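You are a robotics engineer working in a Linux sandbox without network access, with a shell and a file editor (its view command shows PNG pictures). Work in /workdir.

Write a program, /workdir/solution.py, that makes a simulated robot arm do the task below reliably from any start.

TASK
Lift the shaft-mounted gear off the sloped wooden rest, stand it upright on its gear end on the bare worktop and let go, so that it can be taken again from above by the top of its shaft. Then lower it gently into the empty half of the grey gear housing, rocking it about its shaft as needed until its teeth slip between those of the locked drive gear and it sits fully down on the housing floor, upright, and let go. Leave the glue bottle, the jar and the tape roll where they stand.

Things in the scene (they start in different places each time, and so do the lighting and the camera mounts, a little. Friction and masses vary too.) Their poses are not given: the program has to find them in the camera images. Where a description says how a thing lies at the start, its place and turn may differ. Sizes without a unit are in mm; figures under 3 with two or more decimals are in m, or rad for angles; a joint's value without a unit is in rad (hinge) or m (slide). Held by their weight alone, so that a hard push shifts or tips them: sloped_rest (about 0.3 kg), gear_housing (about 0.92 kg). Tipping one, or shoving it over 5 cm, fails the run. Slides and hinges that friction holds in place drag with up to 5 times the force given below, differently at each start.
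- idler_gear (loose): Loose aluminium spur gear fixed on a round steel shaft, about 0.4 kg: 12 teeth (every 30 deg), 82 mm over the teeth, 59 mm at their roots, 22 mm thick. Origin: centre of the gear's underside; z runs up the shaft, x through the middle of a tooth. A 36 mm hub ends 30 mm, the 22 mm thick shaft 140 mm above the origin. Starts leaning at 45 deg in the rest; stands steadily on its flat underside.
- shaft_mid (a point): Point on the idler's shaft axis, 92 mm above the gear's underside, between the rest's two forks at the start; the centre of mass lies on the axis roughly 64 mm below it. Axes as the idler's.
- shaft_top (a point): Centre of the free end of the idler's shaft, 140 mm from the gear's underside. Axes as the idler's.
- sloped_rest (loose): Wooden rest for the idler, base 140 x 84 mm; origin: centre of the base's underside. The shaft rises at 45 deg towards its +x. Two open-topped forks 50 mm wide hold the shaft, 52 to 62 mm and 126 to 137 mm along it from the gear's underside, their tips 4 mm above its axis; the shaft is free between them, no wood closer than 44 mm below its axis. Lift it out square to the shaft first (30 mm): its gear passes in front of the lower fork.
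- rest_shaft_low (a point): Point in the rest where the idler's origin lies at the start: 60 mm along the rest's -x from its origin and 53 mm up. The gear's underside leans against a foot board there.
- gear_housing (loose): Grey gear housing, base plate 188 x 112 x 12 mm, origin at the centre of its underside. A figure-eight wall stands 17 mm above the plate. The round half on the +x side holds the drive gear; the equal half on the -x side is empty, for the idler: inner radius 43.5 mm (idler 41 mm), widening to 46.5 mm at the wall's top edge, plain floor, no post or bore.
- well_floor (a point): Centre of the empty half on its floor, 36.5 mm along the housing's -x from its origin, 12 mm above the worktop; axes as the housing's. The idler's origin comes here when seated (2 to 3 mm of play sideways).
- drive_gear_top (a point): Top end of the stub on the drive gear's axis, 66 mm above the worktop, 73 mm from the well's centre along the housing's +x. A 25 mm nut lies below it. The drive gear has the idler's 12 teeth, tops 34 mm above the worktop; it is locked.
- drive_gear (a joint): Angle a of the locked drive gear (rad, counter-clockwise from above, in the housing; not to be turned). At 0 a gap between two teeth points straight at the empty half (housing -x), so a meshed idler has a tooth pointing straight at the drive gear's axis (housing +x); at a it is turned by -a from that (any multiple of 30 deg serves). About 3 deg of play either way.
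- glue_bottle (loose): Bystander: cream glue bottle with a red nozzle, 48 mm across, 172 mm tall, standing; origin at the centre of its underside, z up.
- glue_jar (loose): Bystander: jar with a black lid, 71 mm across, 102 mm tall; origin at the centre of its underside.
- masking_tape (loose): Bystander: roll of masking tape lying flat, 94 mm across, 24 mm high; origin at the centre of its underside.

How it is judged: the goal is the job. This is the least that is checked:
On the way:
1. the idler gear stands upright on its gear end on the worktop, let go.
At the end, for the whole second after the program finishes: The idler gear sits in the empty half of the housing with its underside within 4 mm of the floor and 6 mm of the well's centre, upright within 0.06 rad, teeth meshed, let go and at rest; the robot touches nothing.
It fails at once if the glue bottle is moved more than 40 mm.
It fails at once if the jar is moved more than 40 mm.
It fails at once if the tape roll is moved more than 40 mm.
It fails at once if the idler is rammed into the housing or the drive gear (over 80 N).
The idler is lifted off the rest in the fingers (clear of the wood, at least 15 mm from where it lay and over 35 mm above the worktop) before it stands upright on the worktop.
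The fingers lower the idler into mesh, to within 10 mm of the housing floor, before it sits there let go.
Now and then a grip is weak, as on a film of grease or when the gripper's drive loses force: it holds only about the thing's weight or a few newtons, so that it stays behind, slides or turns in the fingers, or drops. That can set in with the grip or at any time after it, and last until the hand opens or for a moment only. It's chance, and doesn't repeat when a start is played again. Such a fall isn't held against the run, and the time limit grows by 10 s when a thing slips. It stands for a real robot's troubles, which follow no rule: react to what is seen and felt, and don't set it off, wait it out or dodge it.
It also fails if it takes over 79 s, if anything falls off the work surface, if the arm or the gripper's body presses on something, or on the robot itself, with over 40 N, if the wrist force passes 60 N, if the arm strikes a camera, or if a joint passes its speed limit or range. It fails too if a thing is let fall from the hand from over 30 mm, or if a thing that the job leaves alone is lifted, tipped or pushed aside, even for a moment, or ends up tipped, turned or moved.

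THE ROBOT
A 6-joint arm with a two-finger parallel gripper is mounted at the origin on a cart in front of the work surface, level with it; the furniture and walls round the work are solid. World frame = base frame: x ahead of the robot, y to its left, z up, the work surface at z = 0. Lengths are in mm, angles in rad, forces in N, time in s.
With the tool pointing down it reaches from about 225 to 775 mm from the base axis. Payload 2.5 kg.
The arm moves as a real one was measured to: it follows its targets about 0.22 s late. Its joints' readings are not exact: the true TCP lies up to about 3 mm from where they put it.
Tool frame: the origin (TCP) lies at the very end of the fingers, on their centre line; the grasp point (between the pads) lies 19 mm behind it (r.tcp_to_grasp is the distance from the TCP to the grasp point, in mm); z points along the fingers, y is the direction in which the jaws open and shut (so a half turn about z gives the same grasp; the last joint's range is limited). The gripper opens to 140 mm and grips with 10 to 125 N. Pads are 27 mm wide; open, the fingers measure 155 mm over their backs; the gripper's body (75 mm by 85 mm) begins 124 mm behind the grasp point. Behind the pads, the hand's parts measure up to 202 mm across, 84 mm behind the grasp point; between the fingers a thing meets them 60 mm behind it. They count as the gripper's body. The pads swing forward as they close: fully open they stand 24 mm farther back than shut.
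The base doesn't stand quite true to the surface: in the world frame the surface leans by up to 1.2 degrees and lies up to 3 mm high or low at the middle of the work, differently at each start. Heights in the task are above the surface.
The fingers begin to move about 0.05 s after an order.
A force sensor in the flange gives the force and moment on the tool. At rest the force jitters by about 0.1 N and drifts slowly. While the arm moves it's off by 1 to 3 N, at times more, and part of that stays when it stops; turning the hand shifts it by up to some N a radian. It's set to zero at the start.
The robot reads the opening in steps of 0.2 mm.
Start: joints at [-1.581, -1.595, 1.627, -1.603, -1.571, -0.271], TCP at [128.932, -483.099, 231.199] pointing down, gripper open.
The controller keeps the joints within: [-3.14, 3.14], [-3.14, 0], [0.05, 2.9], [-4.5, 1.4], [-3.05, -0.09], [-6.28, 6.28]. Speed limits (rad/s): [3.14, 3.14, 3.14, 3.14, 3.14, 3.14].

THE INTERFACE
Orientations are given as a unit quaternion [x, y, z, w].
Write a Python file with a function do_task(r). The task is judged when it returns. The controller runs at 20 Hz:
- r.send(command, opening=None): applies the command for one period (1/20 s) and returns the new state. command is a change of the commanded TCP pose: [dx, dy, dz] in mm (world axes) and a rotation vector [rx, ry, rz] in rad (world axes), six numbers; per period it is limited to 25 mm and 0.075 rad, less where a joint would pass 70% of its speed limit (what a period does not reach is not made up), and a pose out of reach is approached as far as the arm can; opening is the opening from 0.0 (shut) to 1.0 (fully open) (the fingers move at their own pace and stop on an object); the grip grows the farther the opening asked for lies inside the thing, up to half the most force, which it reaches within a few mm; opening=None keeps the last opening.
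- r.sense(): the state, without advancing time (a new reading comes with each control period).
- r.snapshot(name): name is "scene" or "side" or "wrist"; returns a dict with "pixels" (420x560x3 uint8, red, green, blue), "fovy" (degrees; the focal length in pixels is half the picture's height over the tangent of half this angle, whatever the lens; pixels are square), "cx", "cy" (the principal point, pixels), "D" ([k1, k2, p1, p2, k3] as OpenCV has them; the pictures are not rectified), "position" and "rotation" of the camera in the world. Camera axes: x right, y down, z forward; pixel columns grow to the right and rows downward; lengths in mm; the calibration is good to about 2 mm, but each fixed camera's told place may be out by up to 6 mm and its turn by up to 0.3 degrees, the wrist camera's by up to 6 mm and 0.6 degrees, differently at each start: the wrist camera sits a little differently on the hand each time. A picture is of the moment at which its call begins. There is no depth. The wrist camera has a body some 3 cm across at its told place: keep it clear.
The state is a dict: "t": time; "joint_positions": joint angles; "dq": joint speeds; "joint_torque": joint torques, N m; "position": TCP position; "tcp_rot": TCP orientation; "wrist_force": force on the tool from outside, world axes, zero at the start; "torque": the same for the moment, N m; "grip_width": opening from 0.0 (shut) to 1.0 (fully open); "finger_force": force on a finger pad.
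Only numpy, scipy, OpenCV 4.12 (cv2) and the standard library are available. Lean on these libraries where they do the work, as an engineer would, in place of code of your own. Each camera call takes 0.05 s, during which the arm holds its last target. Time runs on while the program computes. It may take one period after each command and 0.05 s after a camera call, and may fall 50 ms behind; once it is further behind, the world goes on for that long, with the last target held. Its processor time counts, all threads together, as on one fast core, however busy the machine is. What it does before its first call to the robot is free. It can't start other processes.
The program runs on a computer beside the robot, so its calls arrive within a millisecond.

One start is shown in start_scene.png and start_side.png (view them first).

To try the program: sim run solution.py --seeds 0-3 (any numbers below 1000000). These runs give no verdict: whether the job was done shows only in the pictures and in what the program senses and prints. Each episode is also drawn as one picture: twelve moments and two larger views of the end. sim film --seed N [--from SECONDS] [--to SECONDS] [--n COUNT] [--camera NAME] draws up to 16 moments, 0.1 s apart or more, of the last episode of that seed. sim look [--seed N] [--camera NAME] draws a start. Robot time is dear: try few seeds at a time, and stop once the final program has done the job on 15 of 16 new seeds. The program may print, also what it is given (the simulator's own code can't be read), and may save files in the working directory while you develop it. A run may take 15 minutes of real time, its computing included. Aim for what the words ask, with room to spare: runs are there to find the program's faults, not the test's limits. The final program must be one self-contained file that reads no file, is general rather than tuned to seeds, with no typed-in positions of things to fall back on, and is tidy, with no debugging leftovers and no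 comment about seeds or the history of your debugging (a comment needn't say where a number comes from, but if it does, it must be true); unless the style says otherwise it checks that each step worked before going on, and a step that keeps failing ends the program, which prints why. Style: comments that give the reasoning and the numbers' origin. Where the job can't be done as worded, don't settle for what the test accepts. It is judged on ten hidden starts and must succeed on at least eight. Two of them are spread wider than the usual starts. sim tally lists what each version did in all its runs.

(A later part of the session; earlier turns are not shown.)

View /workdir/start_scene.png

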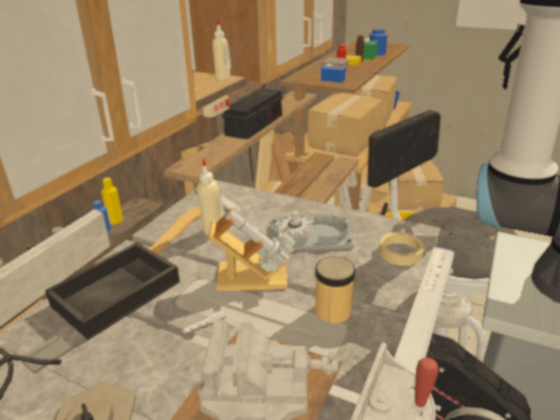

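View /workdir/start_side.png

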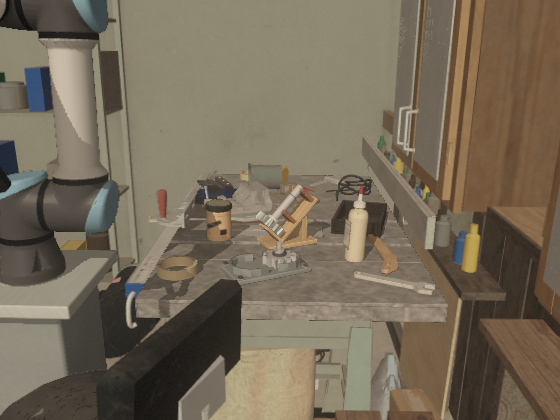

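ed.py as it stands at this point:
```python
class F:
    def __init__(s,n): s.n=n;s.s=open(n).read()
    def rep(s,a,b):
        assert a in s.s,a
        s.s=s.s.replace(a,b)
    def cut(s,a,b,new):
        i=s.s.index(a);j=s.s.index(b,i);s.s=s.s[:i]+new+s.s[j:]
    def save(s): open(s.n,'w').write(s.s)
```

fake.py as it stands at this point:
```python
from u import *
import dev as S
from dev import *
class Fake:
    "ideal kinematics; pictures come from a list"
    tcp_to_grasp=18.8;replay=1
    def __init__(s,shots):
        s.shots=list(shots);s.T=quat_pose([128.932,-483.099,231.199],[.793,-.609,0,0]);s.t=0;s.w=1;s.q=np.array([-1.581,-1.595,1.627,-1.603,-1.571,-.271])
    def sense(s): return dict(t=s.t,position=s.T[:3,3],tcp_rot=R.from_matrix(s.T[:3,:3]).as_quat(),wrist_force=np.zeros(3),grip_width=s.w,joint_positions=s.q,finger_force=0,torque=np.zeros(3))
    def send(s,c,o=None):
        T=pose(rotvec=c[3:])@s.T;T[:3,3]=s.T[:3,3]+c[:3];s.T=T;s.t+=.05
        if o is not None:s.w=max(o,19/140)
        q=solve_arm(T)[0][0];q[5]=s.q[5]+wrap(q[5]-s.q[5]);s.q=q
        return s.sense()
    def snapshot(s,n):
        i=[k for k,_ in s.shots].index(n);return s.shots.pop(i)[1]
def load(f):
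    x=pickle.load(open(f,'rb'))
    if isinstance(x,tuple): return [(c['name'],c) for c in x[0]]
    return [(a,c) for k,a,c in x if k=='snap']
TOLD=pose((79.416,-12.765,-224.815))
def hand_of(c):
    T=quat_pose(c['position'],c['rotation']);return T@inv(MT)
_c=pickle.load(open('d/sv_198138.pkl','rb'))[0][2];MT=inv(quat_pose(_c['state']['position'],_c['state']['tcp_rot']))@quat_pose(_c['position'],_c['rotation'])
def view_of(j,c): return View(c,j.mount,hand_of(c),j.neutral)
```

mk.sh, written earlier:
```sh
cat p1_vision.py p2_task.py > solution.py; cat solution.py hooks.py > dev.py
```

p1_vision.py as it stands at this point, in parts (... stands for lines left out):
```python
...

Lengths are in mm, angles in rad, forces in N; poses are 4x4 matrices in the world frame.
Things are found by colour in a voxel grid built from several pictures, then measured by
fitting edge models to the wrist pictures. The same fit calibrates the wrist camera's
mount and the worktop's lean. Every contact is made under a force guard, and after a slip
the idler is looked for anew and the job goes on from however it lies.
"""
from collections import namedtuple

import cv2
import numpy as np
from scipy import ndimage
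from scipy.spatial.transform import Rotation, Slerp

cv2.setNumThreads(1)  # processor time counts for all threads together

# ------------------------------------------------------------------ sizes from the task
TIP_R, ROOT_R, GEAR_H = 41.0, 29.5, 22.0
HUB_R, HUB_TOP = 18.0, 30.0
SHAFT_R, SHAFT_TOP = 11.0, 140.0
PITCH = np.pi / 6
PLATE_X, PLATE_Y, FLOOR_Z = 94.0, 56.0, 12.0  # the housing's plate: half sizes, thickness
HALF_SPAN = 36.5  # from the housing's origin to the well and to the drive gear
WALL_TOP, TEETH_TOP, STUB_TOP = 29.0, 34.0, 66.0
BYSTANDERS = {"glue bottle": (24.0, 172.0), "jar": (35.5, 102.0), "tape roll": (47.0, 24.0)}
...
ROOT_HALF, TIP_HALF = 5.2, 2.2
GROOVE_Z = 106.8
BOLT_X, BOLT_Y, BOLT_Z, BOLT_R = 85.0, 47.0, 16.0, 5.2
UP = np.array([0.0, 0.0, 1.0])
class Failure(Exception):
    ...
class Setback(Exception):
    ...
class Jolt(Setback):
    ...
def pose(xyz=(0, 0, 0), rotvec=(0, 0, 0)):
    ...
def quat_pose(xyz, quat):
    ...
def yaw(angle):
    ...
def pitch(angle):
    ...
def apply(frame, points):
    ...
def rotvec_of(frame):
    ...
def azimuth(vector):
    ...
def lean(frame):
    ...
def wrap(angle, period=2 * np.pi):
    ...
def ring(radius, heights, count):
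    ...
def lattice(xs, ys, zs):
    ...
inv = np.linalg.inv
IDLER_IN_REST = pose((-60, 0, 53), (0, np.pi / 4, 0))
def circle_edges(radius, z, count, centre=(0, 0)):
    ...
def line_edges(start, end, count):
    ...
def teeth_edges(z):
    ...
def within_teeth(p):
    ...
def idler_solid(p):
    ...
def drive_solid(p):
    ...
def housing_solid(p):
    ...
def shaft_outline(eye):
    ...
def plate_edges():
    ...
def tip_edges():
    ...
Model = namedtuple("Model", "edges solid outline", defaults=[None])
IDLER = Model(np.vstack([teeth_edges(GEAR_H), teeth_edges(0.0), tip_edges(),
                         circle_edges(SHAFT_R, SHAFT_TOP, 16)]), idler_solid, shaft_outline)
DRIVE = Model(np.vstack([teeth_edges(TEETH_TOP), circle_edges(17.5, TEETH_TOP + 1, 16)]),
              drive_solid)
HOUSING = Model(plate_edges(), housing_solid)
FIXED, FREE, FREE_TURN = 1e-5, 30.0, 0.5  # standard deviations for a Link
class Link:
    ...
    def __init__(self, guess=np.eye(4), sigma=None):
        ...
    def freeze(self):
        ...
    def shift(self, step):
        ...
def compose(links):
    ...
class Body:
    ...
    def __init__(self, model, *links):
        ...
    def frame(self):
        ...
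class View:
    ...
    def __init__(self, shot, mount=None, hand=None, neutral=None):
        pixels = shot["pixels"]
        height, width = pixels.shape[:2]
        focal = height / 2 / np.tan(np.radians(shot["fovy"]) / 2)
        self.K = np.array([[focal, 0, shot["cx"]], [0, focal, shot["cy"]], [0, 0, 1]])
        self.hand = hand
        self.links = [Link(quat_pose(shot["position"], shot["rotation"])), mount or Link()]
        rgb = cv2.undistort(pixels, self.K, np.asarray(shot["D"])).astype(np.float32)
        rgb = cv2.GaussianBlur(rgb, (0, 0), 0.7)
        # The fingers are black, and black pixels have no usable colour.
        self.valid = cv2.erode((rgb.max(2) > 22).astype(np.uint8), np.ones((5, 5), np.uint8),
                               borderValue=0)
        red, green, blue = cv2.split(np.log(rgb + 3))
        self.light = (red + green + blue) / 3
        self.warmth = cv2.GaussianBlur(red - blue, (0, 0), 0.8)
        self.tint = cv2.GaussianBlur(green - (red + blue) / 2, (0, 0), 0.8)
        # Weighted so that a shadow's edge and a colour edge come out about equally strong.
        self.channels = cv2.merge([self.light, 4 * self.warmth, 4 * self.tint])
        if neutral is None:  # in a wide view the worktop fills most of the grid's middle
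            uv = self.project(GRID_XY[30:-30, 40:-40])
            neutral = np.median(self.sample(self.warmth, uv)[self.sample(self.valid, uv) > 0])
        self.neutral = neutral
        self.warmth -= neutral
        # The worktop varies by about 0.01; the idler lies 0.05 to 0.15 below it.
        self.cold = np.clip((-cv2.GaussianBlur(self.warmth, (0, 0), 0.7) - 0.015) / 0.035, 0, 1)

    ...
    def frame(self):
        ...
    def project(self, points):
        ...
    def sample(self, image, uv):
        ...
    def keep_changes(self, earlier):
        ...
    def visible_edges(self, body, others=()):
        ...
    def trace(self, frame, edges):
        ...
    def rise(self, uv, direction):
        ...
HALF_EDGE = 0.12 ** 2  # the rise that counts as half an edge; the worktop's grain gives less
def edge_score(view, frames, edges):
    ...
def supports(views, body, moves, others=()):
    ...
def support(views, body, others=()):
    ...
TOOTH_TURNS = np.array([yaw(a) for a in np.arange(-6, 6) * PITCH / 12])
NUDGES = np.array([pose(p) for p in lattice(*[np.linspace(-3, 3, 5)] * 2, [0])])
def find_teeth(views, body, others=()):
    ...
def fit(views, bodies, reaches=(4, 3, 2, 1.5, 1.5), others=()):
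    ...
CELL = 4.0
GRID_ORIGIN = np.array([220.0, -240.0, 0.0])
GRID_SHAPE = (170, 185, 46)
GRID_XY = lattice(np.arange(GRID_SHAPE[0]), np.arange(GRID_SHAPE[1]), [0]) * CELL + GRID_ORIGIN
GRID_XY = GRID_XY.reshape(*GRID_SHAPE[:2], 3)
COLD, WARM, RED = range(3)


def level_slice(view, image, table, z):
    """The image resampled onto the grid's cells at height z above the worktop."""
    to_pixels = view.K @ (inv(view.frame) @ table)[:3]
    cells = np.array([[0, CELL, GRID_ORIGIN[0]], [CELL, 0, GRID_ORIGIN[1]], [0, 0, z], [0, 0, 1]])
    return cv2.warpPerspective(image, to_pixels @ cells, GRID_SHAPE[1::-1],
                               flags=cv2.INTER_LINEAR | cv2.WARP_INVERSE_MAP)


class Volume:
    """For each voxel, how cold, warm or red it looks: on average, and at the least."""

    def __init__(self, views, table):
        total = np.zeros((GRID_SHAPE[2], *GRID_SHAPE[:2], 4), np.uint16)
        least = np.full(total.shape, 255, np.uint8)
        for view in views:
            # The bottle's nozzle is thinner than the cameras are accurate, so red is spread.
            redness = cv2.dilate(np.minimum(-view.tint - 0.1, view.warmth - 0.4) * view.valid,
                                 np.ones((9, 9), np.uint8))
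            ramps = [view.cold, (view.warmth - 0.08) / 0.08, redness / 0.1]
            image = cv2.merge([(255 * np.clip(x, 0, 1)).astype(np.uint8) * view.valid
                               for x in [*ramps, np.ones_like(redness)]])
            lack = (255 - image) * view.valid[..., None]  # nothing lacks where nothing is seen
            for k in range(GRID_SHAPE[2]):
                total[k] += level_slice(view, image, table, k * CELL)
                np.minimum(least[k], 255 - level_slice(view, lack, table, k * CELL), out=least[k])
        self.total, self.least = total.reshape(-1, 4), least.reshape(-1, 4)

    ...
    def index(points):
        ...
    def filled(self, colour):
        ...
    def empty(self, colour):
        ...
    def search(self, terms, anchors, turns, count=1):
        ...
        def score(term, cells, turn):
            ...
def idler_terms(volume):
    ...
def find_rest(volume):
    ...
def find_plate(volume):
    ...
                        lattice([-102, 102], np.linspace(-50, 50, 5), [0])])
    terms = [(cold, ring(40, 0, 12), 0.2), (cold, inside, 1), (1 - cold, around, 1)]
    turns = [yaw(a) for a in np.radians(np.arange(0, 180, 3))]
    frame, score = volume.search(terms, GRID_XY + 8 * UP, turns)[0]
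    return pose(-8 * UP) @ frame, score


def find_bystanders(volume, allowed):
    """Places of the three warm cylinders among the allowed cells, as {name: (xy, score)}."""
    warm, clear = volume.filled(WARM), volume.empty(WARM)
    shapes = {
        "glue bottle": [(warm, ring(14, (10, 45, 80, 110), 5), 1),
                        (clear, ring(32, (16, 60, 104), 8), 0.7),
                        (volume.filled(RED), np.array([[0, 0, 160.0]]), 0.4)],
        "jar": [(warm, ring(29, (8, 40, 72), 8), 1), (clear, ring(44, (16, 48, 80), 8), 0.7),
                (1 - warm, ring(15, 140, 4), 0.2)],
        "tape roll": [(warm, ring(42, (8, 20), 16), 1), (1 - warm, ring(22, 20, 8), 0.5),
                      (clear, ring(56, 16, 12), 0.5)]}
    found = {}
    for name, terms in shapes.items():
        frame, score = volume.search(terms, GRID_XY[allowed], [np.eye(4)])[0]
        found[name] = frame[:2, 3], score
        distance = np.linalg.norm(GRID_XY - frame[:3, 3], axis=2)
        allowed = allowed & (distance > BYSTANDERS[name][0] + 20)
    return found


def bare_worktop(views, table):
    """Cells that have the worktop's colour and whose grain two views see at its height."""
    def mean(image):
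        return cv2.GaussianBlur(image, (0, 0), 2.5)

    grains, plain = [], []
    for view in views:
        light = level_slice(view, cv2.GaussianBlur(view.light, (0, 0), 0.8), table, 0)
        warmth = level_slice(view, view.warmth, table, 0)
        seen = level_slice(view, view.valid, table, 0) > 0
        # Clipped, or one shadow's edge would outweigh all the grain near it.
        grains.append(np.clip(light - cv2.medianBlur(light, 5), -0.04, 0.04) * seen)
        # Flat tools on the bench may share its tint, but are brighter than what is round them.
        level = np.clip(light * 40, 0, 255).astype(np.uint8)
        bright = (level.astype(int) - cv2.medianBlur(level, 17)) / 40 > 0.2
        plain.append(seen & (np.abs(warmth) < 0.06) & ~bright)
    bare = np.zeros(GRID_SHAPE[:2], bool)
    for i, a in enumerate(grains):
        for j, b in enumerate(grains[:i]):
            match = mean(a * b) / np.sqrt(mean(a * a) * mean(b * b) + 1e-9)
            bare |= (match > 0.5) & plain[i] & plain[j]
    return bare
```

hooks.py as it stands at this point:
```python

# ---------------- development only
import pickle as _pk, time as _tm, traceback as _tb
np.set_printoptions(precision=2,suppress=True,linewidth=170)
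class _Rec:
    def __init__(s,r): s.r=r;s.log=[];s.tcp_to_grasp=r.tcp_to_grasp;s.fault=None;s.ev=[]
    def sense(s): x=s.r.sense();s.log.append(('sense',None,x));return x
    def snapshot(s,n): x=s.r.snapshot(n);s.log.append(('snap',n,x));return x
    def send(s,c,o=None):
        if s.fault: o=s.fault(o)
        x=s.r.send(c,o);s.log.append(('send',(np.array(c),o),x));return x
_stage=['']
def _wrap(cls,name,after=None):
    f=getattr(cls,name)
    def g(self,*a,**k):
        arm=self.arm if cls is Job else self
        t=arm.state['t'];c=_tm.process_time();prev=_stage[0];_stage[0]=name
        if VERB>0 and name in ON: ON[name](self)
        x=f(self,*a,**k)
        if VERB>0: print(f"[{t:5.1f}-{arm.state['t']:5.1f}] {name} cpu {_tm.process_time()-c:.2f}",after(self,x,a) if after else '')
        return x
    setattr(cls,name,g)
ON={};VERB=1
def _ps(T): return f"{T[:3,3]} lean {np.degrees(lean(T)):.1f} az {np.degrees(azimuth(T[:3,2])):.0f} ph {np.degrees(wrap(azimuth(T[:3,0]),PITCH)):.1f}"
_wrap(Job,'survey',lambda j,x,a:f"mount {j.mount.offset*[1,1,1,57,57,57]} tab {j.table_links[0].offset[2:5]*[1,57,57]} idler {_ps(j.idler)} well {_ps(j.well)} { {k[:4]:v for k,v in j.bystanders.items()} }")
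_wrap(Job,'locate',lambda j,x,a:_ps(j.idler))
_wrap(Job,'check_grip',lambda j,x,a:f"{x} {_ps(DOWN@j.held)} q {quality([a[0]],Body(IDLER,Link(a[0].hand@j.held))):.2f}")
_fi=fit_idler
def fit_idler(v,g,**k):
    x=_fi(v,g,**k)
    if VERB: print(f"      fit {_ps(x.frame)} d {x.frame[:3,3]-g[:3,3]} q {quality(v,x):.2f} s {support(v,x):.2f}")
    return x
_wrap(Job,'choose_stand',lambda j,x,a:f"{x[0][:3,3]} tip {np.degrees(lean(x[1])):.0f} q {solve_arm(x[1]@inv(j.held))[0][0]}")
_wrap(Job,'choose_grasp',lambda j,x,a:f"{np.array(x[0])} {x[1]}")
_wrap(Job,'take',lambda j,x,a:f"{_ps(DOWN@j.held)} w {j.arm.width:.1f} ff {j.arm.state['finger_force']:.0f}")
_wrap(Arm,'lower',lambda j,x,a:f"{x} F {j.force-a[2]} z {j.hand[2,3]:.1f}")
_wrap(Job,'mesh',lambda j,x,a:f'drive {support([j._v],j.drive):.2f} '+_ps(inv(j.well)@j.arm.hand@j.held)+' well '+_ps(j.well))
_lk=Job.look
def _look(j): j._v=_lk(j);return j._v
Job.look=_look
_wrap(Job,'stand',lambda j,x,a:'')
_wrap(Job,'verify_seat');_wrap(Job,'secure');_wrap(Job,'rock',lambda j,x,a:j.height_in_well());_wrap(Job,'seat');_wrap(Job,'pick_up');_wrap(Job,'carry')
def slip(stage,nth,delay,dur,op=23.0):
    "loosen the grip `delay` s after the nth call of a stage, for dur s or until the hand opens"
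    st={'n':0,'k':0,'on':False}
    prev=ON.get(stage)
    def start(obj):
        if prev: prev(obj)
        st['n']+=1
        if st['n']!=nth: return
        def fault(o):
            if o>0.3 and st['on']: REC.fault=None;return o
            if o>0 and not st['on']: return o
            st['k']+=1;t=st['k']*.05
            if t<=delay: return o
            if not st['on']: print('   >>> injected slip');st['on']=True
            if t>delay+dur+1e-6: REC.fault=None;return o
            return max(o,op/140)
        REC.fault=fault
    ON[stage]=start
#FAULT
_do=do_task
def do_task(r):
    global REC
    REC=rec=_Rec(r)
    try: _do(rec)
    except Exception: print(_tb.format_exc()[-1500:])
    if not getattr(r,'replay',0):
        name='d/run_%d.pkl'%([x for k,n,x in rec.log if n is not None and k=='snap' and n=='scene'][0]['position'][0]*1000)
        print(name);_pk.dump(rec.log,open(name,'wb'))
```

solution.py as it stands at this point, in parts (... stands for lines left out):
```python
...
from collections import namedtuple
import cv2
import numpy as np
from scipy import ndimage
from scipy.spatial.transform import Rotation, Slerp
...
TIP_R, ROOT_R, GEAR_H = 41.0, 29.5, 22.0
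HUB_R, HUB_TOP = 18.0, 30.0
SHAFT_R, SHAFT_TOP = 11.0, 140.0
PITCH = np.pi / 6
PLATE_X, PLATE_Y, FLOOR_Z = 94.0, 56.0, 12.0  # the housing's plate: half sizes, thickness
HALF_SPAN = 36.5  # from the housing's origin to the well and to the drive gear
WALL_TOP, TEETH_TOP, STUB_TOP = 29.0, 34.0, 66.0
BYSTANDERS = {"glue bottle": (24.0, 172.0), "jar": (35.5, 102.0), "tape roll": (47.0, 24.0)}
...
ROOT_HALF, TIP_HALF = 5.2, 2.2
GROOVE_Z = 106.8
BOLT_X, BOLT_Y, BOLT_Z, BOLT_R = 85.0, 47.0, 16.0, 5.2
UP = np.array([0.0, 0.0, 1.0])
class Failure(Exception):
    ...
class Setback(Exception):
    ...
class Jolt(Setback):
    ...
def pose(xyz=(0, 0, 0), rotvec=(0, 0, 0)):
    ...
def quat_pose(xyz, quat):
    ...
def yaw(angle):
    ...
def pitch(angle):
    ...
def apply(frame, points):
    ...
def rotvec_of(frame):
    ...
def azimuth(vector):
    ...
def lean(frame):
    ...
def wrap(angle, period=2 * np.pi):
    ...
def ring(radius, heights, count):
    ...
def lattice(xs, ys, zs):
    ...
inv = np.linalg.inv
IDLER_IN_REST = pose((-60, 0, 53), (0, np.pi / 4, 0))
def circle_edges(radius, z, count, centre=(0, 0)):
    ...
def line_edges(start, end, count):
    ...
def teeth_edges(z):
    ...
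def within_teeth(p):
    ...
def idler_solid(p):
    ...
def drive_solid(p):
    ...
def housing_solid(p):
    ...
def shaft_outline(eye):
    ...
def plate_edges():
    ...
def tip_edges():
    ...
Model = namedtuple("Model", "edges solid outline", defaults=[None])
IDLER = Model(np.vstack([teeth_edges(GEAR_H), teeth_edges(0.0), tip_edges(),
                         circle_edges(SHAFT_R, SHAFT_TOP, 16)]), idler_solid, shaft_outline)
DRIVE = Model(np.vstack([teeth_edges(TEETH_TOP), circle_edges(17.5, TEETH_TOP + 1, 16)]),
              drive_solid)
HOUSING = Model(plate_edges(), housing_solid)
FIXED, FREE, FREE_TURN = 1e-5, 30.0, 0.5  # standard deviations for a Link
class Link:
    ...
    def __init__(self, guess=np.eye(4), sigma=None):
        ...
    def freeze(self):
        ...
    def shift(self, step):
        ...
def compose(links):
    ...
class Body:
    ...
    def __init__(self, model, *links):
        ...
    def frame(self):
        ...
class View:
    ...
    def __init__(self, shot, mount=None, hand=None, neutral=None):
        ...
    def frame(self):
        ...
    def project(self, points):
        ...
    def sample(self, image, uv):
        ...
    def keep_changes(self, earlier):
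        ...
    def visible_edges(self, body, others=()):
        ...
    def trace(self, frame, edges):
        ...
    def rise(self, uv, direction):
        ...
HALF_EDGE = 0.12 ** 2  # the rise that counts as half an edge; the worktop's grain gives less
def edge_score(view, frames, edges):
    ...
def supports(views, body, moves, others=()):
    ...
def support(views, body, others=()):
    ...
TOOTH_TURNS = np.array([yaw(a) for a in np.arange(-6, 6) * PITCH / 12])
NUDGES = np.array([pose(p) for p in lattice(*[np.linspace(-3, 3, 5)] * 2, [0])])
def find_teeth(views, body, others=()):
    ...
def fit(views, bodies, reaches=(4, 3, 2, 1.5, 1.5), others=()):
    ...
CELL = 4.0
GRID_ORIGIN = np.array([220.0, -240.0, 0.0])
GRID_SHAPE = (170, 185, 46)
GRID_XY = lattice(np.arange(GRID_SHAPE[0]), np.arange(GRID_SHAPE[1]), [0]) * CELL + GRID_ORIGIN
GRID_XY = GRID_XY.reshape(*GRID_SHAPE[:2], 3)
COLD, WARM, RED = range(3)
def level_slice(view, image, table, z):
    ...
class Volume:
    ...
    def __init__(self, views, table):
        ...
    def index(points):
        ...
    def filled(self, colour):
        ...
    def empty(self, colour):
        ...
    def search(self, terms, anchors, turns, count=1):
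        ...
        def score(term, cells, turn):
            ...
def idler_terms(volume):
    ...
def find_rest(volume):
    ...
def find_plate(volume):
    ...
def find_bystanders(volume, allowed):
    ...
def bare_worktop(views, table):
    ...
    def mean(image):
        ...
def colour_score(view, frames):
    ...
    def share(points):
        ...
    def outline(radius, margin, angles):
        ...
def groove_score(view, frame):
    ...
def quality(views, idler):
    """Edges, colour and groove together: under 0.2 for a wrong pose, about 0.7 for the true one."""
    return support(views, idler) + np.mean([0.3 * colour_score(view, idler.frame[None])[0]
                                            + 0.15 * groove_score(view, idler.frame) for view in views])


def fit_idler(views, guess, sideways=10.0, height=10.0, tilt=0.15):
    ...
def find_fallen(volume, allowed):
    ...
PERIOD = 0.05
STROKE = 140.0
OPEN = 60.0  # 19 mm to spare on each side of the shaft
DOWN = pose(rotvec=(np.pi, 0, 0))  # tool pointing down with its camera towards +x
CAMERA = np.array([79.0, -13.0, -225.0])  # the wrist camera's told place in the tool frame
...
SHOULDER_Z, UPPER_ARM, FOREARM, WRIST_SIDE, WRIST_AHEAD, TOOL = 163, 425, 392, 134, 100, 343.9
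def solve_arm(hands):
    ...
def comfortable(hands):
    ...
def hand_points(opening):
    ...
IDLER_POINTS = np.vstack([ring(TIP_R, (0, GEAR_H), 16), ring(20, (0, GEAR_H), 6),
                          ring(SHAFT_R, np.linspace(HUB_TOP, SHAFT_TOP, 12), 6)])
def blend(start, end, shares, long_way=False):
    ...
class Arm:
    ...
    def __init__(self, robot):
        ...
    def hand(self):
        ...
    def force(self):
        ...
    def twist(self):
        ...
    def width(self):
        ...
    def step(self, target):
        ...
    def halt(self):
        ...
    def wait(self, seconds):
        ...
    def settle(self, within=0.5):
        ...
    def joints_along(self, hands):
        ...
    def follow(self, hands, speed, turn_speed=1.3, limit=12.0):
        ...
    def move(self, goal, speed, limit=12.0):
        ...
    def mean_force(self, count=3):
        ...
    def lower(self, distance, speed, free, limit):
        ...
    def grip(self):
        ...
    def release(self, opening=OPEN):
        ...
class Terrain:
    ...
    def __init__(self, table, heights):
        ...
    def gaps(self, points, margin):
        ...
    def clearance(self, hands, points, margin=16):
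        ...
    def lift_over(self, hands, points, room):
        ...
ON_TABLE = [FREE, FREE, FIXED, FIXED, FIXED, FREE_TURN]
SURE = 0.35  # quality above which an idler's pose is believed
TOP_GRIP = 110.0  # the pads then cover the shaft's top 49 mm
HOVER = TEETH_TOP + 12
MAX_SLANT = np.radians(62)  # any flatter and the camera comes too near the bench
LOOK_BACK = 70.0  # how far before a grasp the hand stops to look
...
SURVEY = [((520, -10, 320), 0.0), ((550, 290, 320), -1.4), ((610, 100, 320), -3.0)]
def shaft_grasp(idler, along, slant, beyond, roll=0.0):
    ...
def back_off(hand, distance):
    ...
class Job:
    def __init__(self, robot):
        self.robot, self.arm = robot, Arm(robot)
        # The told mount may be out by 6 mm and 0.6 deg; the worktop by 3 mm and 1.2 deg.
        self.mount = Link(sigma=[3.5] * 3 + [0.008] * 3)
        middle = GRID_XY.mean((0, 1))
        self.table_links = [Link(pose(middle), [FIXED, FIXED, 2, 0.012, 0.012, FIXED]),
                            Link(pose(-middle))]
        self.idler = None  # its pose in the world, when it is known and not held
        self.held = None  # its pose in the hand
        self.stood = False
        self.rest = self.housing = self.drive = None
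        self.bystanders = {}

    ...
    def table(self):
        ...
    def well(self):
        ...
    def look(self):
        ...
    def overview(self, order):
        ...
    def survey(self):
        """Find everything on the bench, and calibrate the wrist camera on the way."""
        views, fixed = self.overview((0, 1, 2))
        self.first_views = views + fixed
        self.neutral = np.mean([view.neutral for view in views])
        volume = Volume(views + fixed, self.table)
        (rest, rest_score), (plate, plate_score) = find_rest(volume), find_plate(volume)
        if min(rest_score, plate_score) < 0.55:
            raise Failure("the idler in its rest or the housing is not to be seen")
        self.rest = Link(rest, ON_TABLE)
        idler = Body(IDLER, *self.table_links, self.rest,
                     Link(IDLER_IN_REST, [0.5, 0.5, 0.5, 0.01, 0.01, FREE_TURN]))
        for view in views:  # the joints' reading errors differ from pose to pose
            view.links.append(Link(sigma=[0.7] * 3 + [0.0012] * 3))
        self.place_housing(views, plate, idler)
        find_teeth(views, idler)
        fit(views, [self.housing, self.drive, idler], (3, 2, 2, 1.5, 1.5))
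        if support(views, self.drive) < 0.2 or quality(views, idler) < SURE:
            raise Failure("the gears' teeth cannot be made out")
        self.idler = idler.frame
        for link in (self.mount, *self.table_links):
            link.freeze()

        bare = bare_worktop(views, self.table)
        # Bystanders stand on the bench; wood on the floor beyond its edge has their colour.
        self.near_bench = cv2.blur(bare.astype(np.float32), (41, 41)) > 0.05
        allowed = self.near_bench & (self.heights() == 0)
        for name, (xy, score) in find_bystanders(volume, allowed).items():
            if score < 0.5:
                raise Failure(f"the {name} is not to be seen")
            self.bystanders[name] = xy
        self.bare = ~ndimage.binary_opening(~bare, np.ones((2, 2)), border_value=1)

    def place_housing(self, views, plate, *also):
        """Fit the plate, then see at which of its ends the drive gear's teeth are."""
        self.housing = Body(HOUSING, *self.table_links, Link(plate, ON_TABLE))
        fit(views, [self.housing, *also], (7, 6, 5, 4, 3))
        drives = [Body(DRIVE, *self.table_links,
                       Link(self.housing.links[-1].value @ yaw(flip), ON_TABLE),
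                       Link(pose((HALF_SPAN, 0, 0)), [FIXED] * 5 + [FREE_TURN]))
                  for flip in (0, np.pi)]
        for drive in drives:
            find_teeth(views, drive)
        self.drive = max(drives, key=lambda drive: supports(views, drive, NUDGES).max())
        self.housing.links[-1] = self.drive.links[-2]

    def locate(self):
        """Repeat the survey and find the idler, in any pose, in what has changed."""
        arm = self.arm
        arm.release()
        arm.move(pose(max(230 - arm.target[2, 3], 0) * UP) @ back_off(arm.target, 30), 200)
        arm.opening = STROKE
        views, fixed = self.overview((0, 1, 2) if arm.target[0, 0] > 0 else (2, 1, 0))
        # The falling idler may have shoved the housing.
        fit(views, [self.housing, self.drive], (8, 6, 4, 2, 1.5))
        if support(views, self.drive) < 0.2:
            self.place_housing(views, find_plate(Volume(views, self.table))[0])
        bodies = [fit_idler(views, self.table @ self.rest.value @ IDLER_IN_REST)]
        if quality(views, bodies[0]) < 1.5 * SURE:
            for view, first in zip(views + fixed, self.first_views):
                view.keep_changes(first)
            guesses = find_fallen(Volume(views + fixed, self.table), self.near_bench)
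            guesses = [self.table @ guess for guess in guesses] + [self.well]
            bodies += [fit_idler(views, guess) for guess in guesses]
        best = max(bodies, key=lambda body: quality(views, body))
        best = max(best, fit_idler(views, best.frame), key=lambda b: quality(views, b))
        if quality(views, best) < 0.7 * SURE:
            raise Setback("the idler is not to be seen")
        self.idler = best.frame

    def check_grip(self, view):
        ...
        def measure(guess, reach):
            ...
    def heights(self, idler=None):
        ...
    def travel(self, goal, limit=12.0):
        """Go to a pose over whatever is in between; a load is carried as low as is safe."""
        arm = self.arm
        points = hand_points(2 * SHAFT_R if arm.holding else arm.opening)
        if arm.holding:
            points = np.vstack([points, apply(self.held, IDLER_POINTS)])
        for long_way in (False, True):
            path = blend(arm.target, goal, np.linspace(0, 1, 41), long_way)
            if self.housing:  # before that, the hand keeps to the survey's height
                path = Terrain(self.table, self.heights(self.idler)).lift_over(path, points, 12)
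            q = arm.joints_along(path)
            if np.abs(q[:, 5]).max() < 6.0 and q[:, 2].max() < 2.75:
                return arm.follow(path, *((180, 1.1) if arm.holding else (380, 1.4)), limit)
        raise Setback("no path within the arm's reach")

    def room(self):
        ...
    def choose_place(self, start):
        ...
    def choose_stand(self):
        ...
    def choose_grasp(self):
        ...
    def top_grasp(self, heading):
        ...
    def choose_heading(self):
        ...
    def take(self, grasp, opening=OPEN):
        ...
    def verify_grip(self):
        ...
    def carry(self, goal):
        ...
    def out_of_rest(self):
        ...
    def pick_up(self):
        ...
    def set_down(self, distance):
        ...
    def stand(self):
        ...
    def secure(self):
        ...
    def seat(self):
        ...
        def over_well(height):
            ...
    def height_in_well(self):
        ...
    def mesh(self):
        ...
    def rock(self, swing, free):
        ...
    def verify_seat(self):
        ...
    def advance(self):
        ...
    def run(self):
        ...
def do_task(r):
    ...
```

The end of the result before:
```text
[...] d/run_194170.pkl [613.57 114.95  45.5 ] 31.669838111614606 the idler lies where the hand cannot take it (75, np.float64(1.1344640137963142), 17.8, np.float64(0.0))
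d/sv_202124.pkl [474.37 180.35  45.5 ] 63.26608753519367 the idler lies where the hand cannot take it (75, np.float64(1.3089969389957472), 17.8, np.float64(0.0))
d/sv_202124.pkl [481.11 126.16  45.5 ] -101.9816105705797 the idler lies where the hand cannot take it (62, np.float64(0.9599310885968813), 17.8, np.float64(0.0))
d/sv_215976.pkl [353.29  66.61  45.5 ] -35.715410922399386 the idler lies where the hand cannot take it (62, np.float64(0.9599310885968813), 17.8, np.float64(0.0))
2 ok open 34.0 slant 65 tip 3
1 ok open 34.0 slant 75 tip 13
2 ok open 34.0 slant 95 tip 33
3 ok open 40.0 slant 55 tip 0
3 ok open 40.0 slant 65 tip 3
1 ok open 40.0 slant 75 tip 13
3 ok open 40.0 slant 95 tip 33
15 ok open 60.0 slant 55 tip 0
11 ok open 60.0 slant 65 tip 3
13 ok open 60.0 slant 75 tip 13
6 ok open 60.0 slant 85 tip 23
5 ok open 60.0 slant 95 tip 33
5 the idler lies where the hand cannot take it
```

```bash
cd /workdir; python3 - <<'E'
from ed import F
f=F('p1_vision.py')
f.rep("from scipy import ndimage\n","from scipy import ndimage, optimize\n")
f.cut("def level_slice","class Volume",'''def level_slice(view, image, table, z, fine=1):
    """The image resampled onto the grid, or a finer one, at height z above the worktop."""
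    to_pixels = view.K @ (inv(view.frame) @ table)[:3]
    cell = CELL / fine
    cells = np.array([[0, cell, GRID_ORIGIN[0]], [cell, 0, GRID_ORIGIN[1]], [0, 0, z], [0, 0, 1]])
    return cv2.warpPerspective(image, to_pixels @ cells, (fine * GRID_SHAPE[1], fine * GRID_SHAPE[0]),
                               flags=cv2.INTER_LINEAR | cv2.WARP_INVERSE_MAP)


def match_grain(views):
    """Where patches of the worktop's grain lie in two views: (views, places at z = 0) each."""
    grains = []
    for view in views:
        light = level_slice(view, view.light, np.eye(4), 0, 2)
        plain = level_slice(view, view.valid * (np.abs(view.warmth) < 0.06), np.eye(4), 0, 2)
        grain = np.clip(light - cv2.GaussianBlur(light, (0, 0), 4), -0.05, 0.05)
        grains.append((grain * plain, cv2.blur(plain.astype(np.float32), (33, 33)) > 0.85))
    half, reach = 16, 18  # in 2 mm cells; the mount's errors part two views by up to 30 mm
    edge = half + reach
    pairs, places = [], []
    for i, j in itertools.combinations(range(len(views)), 2):
        (a, a_plain), (b, b_plain) = grains[i], grains[j]
        usable = (a_plain & b_plain)[edge:-edge:16, edge:-edge:16]
        for x, y in np.argwhere(usable) * 16 + edge:
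            match = cv2.matchTemplate(b[x - edge:x + edge + 1, y - edge:y + edge + 1],
                                      a[x - half:x + half + 1, y - half:y + half + 1],
                                      cv2.TM_CCOEFF_NORMED)
            _, best, _, (dy, dx) = cv2.minMaxLoc(match)
            if best > 0.55:
                pairs.append((i, j))
                places.append([(x, y, 0), (x + dx - reach, y + dy - reach, 0)])
    return np.array(pairs), np.reshape(places, (-1, 2, 3)) * CELL / 2 + GRID_ORIGIN


def calibrate(views, mount, table):
    """Shift the mount and the worktop's link so that the views agree about the grain."""
    pairs, places = match_grain(views)
    if len(pairs) < 12:
        raise Failure("the worktop is not to be seen")
    told = np.array([view.frame for view in views])[pairs]
    rays = (inv(told) @ np.append(places, np.ones((len(places), 2, 1)), 2)[..., None])[..., :3, :]
    sigma = np.r_[mount.sigma, table.sigma]

    def misses(scaled):
        x = scaled * sigma
        cameras = inv(table.value @ pose(x[6:9], x[9:])) @ told @ pose(x[:3], x[3:6])
        eye, ray = cameras[..., :3, 3], (cameras[..., :3, :3] @ rays)[..., 0]
        hits = eye - ray * (eye[..., 2:] / ray[..., 2:])
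        return np.r_[(hits[:, 0] - hits[:, 1])[:, :2].ravel(), scaled]

    x = sigma * optimize.least_squares(misses, np.zeros(12), loss="soft_l1", ftol=1e-4).x
    mount.shift(x[:6])
    table.shift(x[6:])


''')
f.rep("from collections import namedtuple","import itertools\nfrom collections import namedtuple")
f.rep('''def find_bystanders(volume, allowed):''','''def find_bystanders(volume, bare, allowed):''')
f.rep('''    found = {}
    for name, terms in shapes.items():
        frame, score = volume.search(terms, GRID_XY''','''    # They have worktop round them; wood on the floor beyond the bench has their colour too.
    on_bench = np.minimum(cv2.blur(bare.astype(np.float32), (31, 31)) / 0.2, 1).ravel()
    found = {}
    for name, terms in shapes.items():
        terms.append((on_bench, np.zeros((1, 3)), 0.5))
        frame, score = volume.search(terms, GRID_XY''')
f.rep('''            ramps = [view.cold, (view.warmth - 0.08) / 0.08, redness / 0.1]''','''            # Overexposed yellow loses its warmth but keeps its tint.
            warm = np.maximum(view.warmth - 0.08, np.minimum(view.warmth + 0.05, view.tint - 0.05))
            ramps = [view.cold, warm / 0.07, redness / 0.1]''')
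f.rep('''            neutral = np.median(self.sample(self.warmth, uv)[self.sample(self.valid, uv) > 0])
        self.neutral = neutral
        self.warmth -= neutral
''','''            seen = self.sample(self.valid, uv) > 0
            neutral = [np.median(self.sample(x, uv)[seen]) for x in (self.warmth, self.tint)]
        self.neutral = neutral
        self.warmth -= neutral[0]
        self.tint -= neutral[1]
''')
f.rep("-view.tint - 0.1","-view.tint - 0.13")
f.rep('''    for i, a in enumerate(grains):
        for j, b in enumerate(grains[:i]):
            match = mean(a * b) / np.sqrt(mean(a * a) * mean(b * b) + 1e-9)
            bare |= (match > 0.5) & plain[i] & plain[j]
    return bare''','''    for (a, a_plain), (b, b_plain) in itertools.combinations(zip(grains, plain), 2):
        match = mean(a * b) / np.sqrt(mean(a * a) * mean(b * b) + 1e-9)
        bare |= (match > 0.5) & a_plain & b_plain
    return ~ndimage.binary_opening(~bare, np.ones((2, 2)), border_value=1)  # less the specks''')
f.save()
f=F('p2_task.py')
f.rep('''for view in views])
        volume = Volume(views + fixed''','''for view in views], 0)
        table = self.table_links[0]
        calibrate(views, self.mount, table)
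        self.bare = bare_worktop(views, self.table)
        # The grain tells the lean best; the things on the bench only refine the rest.
        self.table_links[0] = Link(table.value, [FIXED, FIXED, 2, 0.002, 0.002, FIXED])
        volume = Volume(views + fixed''')
f.cut("        bare = bare_worktop(views, self.table)\n        # Bystanders","    def place_housing",'''        for name, (xy, score) in find_bystanders(volume, self.bare, self.heights() == 0).items():
            if score < 0.55:
                raise Failure(f"the {name} is not to be seen")
            self.bystanders[name] = xy

''')
f.rep("guesses = find_fallen(Volume(views + fixed, self.table), self.near_bench)","near_bench = ndimage.distance_transform_edt(~self.bare) * CELL < 90\n            guesses = find_fallen(Volume(views + fixed, self.table), near_bench)")
f.rep("(7, 6, 5, 4, 3))","(5, 4, 3, 2))")
f.rep('''        for long_way in (False, True):
            path = blend(arm.target, goal, np.linspace(0, 1, 41), long_way)
            if self.housing:  # before that, the hand keeps to the survey's height
                path = Terrain(self.table, self.heights(self.idler)).lift_over(path, points, 12)
''','''        for long_way in (False, True):
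            path = blend(arm.target, goal, np.linspace(0, 1, 41), long_way)
            if self.housing:  # before that, the hand keeps to the survey's height
                # Where it is not bare, small tools may be lying.
                heights = np.maximum(self.heights(self.idler), 16 * ~self.bare, dtype=np.float32)
                path = Terrain(self.table, heights).lift_over(path, points, 12)
''')
f.rep("self.rest = self.housing = self.drive = None","self.rest = self.housing = self.drive = None\n        self.bare = self.first_views = self.neutral = None")
f.save()
f=F('hooks.py');f.rep("j.table_links[0].offset[2:5]*[1,57,57]","np.r_[j.table_links[0].value[2,3],rotvec_of(j.table)[:2]*57]");f.save()
E
sh mk.sh; cat > t15.py <<'E'
from fake import *
import time
for f in sorted(glob.glob('d/[sr]*_*.pkl')):
    sh=load(f);j=Job(Fake(sh));V=[View(c,j.mount) for n,c in sh if n=='wrist' ][:3]
    t=time.process_time();n=len(match_grain(V)[0]);t1=time.process_time();calibrate(V,j.mount,j.table_links[0]);print(f,n,round(t1-t,2),round(time.process_time()-t1,2),j.mount.offset*[1,1,1,57,57,57],j.table_links[0].offset[2:5]*[1,57,57])
    j=Job(Fake(sh));j.survey()
E
export OPENBLAS_NUM_THREADS=1; python3 t15.py | cut -c1-200; python3 t14.py 8 'd/[sr]*_*.pkl'
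```

```text
d/run_194170.pkl 179 0.09 0.17 [-1.49 -2.12  0.8  -0.27  0.04 -0.74] [ 0.39 -0.7   0.5 ]
[  0.0-  4.4] survey cpu 2.23 mount [-1.78 -0.88 -3.12 -0.27  0.01 -0.42] tab [-0.53 -0.72  0.5 ] idler [515.84  -2.62  54.44] lean 45.2 az 18 ph -13.0 well [528.9  285.95   9.74] lean 0.9 az 55 ph 11
d/run_209060.pkl 215 0.1 0.13 [-3.09 -2.77  5.68  0.18  0.51 -0.7 ] [ 1.34  0.75 -0.09]
[  0.0-  4.4] survey cpu 1.83 mount [-3.72 -2.73  0.53  0.03  0.47 -0.36] tab [ 1.72  0.73 -0.08] idler [427.11 -10.46  53.16] lean 44.6 az 8 ph 8.2 well [468.59 135.67  13.7 ] lean 0.7 az -96 ph -8.7
d/run_216344.pkl 166 0.09 0.13 [ 0.49  0.61  5.95 -0.16 -0.27 -0.96] [ 1.02 -0.41  0.9 ]
[  0.0-  4.4] survey cpu 1.84 mount [-1.85  2.41  0.6  -0.13 -0.11 -0.6 ] tab [ 1.03 -0.37  0.92] idler [524.48 315.67  53.68] lean 45.3 az -22 ph 6.0 well [556.46  44.9   13.6 ] lean 1.0 az 22 ph 7.2
d/run_598032.pkl 231 0.1 0.15 [-1.33  1.05  5.67  0.38  0.29 -0.8 ] [ 0.96 -0.36 -0.86]
[  0.0-  4.4] survey cpu 1.23 mount [-2.63  0.17  1.76  0.15  0.35 -0.48] tab [ 1.51 -0.37 -0.88] idler [532.96  17.72  55.22] lean 43.9 az 43 ph 10.9 well [524.25 235.34  12.29] lean 1.0 az 157 ph -2
d/run_598035.pkl 215 0.1 0.13 [-3.11 -3.02  5.79  0.16  0.51 -0.7 ] [ 1.36  0.76 -0.09]
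[  0.0-  4.4] survey cpu 1.98 mount [-3.74 -2.48  0.45  0.06  0.48 -0.38] tab [ 1.7   0.75 -0.08] idler [426.94 -10.65  52.95] lean 44.6 az 8 ph 7.7 well [468.55 135.66  13.67] lean 0.8 az -96 ph -8.5
d/run_598037.pkl 233 0.1 0.16 [-3.13 -3.32 -1.64  0.07 -0.16 -1.2 ] [-0.29 -0.42 -0.45]
[  0.0-  4.4] survey cpu 1.84 mount [-3.5  -2.03 -3.52  0.13 -0.22 -0.72] tab [-1.26 -0.39 -0.49] idler [484.25 310.63  50.35] lean 44.2 az -21 ph 8.4 well [405.68 123.96   9.47] lean 0.6 az 141 ph 0.
d/run_598039.pkl 159 0.08 0.13 [ 1.65 -1.28  3.68  0.09 -0.08 -1.36] [ 1.   -0.67  0.24]
[  0.0-  4.4] survey cpu 1.93 mount [-0.51  0.93 -0.3   0.18  0.02 -0.78] tab [ 0.84 -0.61  0.27] idler [540.16 263.82  53.27] lean 44.4 az -8 ph -7.9 well [578.05  15.94  13.95] lean 0.7 az 66 ph -5.
d/run_598041.pkl 90 0.08 0.13 [-1.38  5.02  1.15 -0.05  0.05 -1.24] [0.13 0.9  0.21]
[  0.0-  4.4] survey cpu 1.79 mount [-2.28  4.45 -2.94 -0.24  0.04 -0.8 ] tab [-1.15  0.87  0.22] idler [432.   120.12  52.64] lean 45.3 az -44 ph -11.3 well [497.18 263.29  13.14] lean 0.9 az -76 ph 
d/sv_191576.pkl 216 0.09 0.18 [-2.91 -2.93 -2.16  0.1  -0.13 -1.31] [-0.42 -0.52 -0.66]
[  0.0-  4.4] survey cpu 1.99 mount [-3.54 -2.24 -3.02  0.12 -0.2  -0.75] tab [-1.21 -0.5  -0.69] idler [484.15 310.43  49.8 ] lean 44.1 az -21 ph 8.0 well [405.86 123.94   8.98] lean 0.9 az 144 ph 0.
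d/sv_198138.pkl 147 0.09 0.16 [ 1.73 -0.31  3.6   0.17 -0.09 -1.37] [ 0.9  -0.42  0.19]
[  0.0-  4.4] survey cpu 1.90 mount [-0.59  0.55 -1.06  0.1   0.03 -0.75] tab [ 0.52 -0.36  0.23] idler [539.75 264.22  53.36] lean 44.8 az -8 ph -7.8 well [578.44  15.02  13.16] lean 0.4 az 57 ph -3.
d/sv_202124.pkl 192 0.07 0.11 [-1.11 -4.5   0.55 -0.1  -0.05 -1.42] [ 0.39  0.73 -0.15]
[  0.0-  4.4] survey cpu 1.76 mount [-1.58 -1.27 -1.96  0.15 -0.14 -0.83] tab [-0.14  0.79 -0.13] idler [541.3  210.21  54.42] lean 43.7 az 27 ph -2.7 well [547.87  40.01  10.62] lean 0.8 az -99 ph -0
d/sv_209198.pkl 127 0.11 0.16 [-3.43 -2.08  3.22 -0.07  0.41 -0.83] [ 0.99 -0.29 -0.5 ]
[  0.0-  4.4] survey cpu 2.06 mount [-2.03 -1.25 -1.97 -0.11  0.19 -0.6 ] tab [ 0.47 -0.32 -0.49] idler [601.59 -57.08  55.01] lean 44.4 az -5 ph -5.6 well [543.34 151.88  12.21] lean 0.6 az 147 ph 4.
d/sv_215976.pkl 80 0.07 0.13 [-0.79  5.37  0.58 -0.03 -0.03 -1.21] [-0.04  1.   -0.13]
[  0.0-  4.4] survey cpu 1.79 mount [-2.39  4.43 -2.53 -0.23  0.07 -0.81] tab [-1.19  0.95 -0.11] idler [431.69 119.93  51.91] lean 45.3 az -44 ph -11.9 well [497.26 263.24  12.95] lean 1.0 az -97 ph 
d/sv_217444.pkl 134 0.08 0.14 [-3.44  1.04  8.8   0.09  0.66 -0.99] [ 1.09 -0.79 -0.44]
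[  0.0-  4.4] survey cpu 1.63 mount [-1.36  2.86  1.56  0.07  0.36 -0.67] tab [ 1.37 -0.71 -0.43] idler [487.12 209.72  53.69] lean 43.9 az -25 ph 4.7 well [498.58  11.4   14.37] lean 0.8 az 121 ph -1
d/run_194170.pkl 0  g [1. 1. 1.] d [0. 0. 0. 0. 0. 0. 0. 0. 0. 0. 0.] q 0.64 drive 0.70 stand [468. 104.] bare 0.39
d/run_209060.pkl 0  g [1. 1. 1.] d [0. 0. 0. 0. 0. 0. 0. 0. 0. 0. 0.] q 0.57 drive 0.55 stand [340.  88.] bare 0.42
d/run_216344.pkl 0  g [1. 1. 1.] d [0. 0. 0. 0. 0. 0. 0. 0. 0. 0. 0.] q 0.71 drive 0.52 stand [484.01 176.  ] bare 0.40
d/run_598032.pkl 0  g [1. 1. 1.] d [0. 0. 0. 0. 0. 0. 0. 0. 0. 0. 0.] q 0.77 drive 0.60 stand [460. 104.] bare 0.44
d/run_598035.pkl 0  g [1. 1. 1.] d [0. 0. 0. 0. 0. 0. 0. 0. 0. 0. 0.] q 0.57 drive 0.55 stand [340.  88.] bare 0.42
d/run_598037.pkl 0  g [1. 1. 1.] d [0. 0. 0. 0. 0. 0. 0. 0. 0. 0. 0.] q 0.80 drive 0.73 stand [596.  48.] bare 0.44
d/run_598039.pkl 0  g [1. 1. 1.] d [0. 0. 0. 0. 0. 0. 0. 0. 0. 0. 0.] q 0.68 drive 0.60 stand [508. 152.] bare 0.36
d/run_598039.pkl 6 BAD g [1.03 1.14 1.13] d [  0.11   0.18   0.25  -0.65   1.07   0.     0.   -12.     0.     0.     0.  ] q 0.69 drive 0.60 stand [508.   151.99] bare 0.36
d/run_598041.pkl 0  g [1. 1. 1.] d [0. 0. 0. 0. 0. 0. 0. 0. 0. 0. 0.] q 0.82 drive 0.60 stand [611.99 112.02] bare 0.35
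d/run_598041.pkl 7 g [1.22 1.21 1.2 ] FAIL there is no bare worktop to stand the idler on
d/sv_191576.pkl 0  g [1. 1. 1.] d [0. 0. 0. 0. 0. 0. 0. 0. 0. 0. 0.] q 0.81 drive 0.73 stand [596.  48.] bare 0.42
d/sv_191576.pkl 2 BAD g [1.   1.04 1.04] d [  0.23  -0.03   0.05   0.07  -0.01   0.     4.   -12.     0.     0.     0.  ] q 0.80 drive 0.73 stand [596.  48.] bare 0.42
d/sv_198138.pkl 0  g [1. 1. 1.] d [0. 0. 0. 0. 0. 0. 0. 0. 0. 0. 0.] q 0.68 drive 0.58 stand [508. 152.] bare 0.35
d/sv_198138.pkl 5 BAD g [0.91 0.9  0.91] d [  0.26   0.01  -0.27   0.14  -0.52   0.     0.   -12.     0.     0.     4.  ] q 0.68 drive 0.58 stand [508. 144.] bare 0.35
d/sv_202124.pkl 0  g [1. 1. 1.] d [0. 0. 0. 0. 0. 0. 0. 0. 0. 0. 0.] q 0.84 drive 0.54 stand [460.   152.01] bare 0.40
d/sv_209198.pkl 0  g [1. 1. 1.] d [0. 0. 0. 0. 0. 0. 0. 0. 0. 0. 0.] q 0.56 drive 0.51 stand [444.01  88.  ] bare 0.40
d/sv_209198.pkl 1 BAD g [0.99 0.97 0.91] d [ 0.09  0.17 -0.14  0.04 -0.16  0.    0.   12.    0.    0.    4.  ] q 0.56 drive 0.50 stand [492.01  31.99] bare 0.40
d/sv_209198.pkl 5 BAD g [0.91 0.9  0.91] d [-0.36 -0.11  0.1   0.16 -0.17  0.    0.   12.    0.    0.    0.  ] q 0.55 drive 0.50 stand [420.01 111.99] bare 0.40
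d/sv_215976.pkl 0  g [1. 1. 1.] d [0. 0. 0. 0. 0. 0. 0. 0. 0. 0. 0.] q 0.81 drive 0.62 stand [612.   112.02] bare 0.34
d/sv_217444.pkl 0  g [1. 1. 1.] d [0. 0. 0. 0. 0. 0. 0. 0. 0. 0. 0.] q 0.82 drive 0.41 stand [404. 128.] bare 0.39
```

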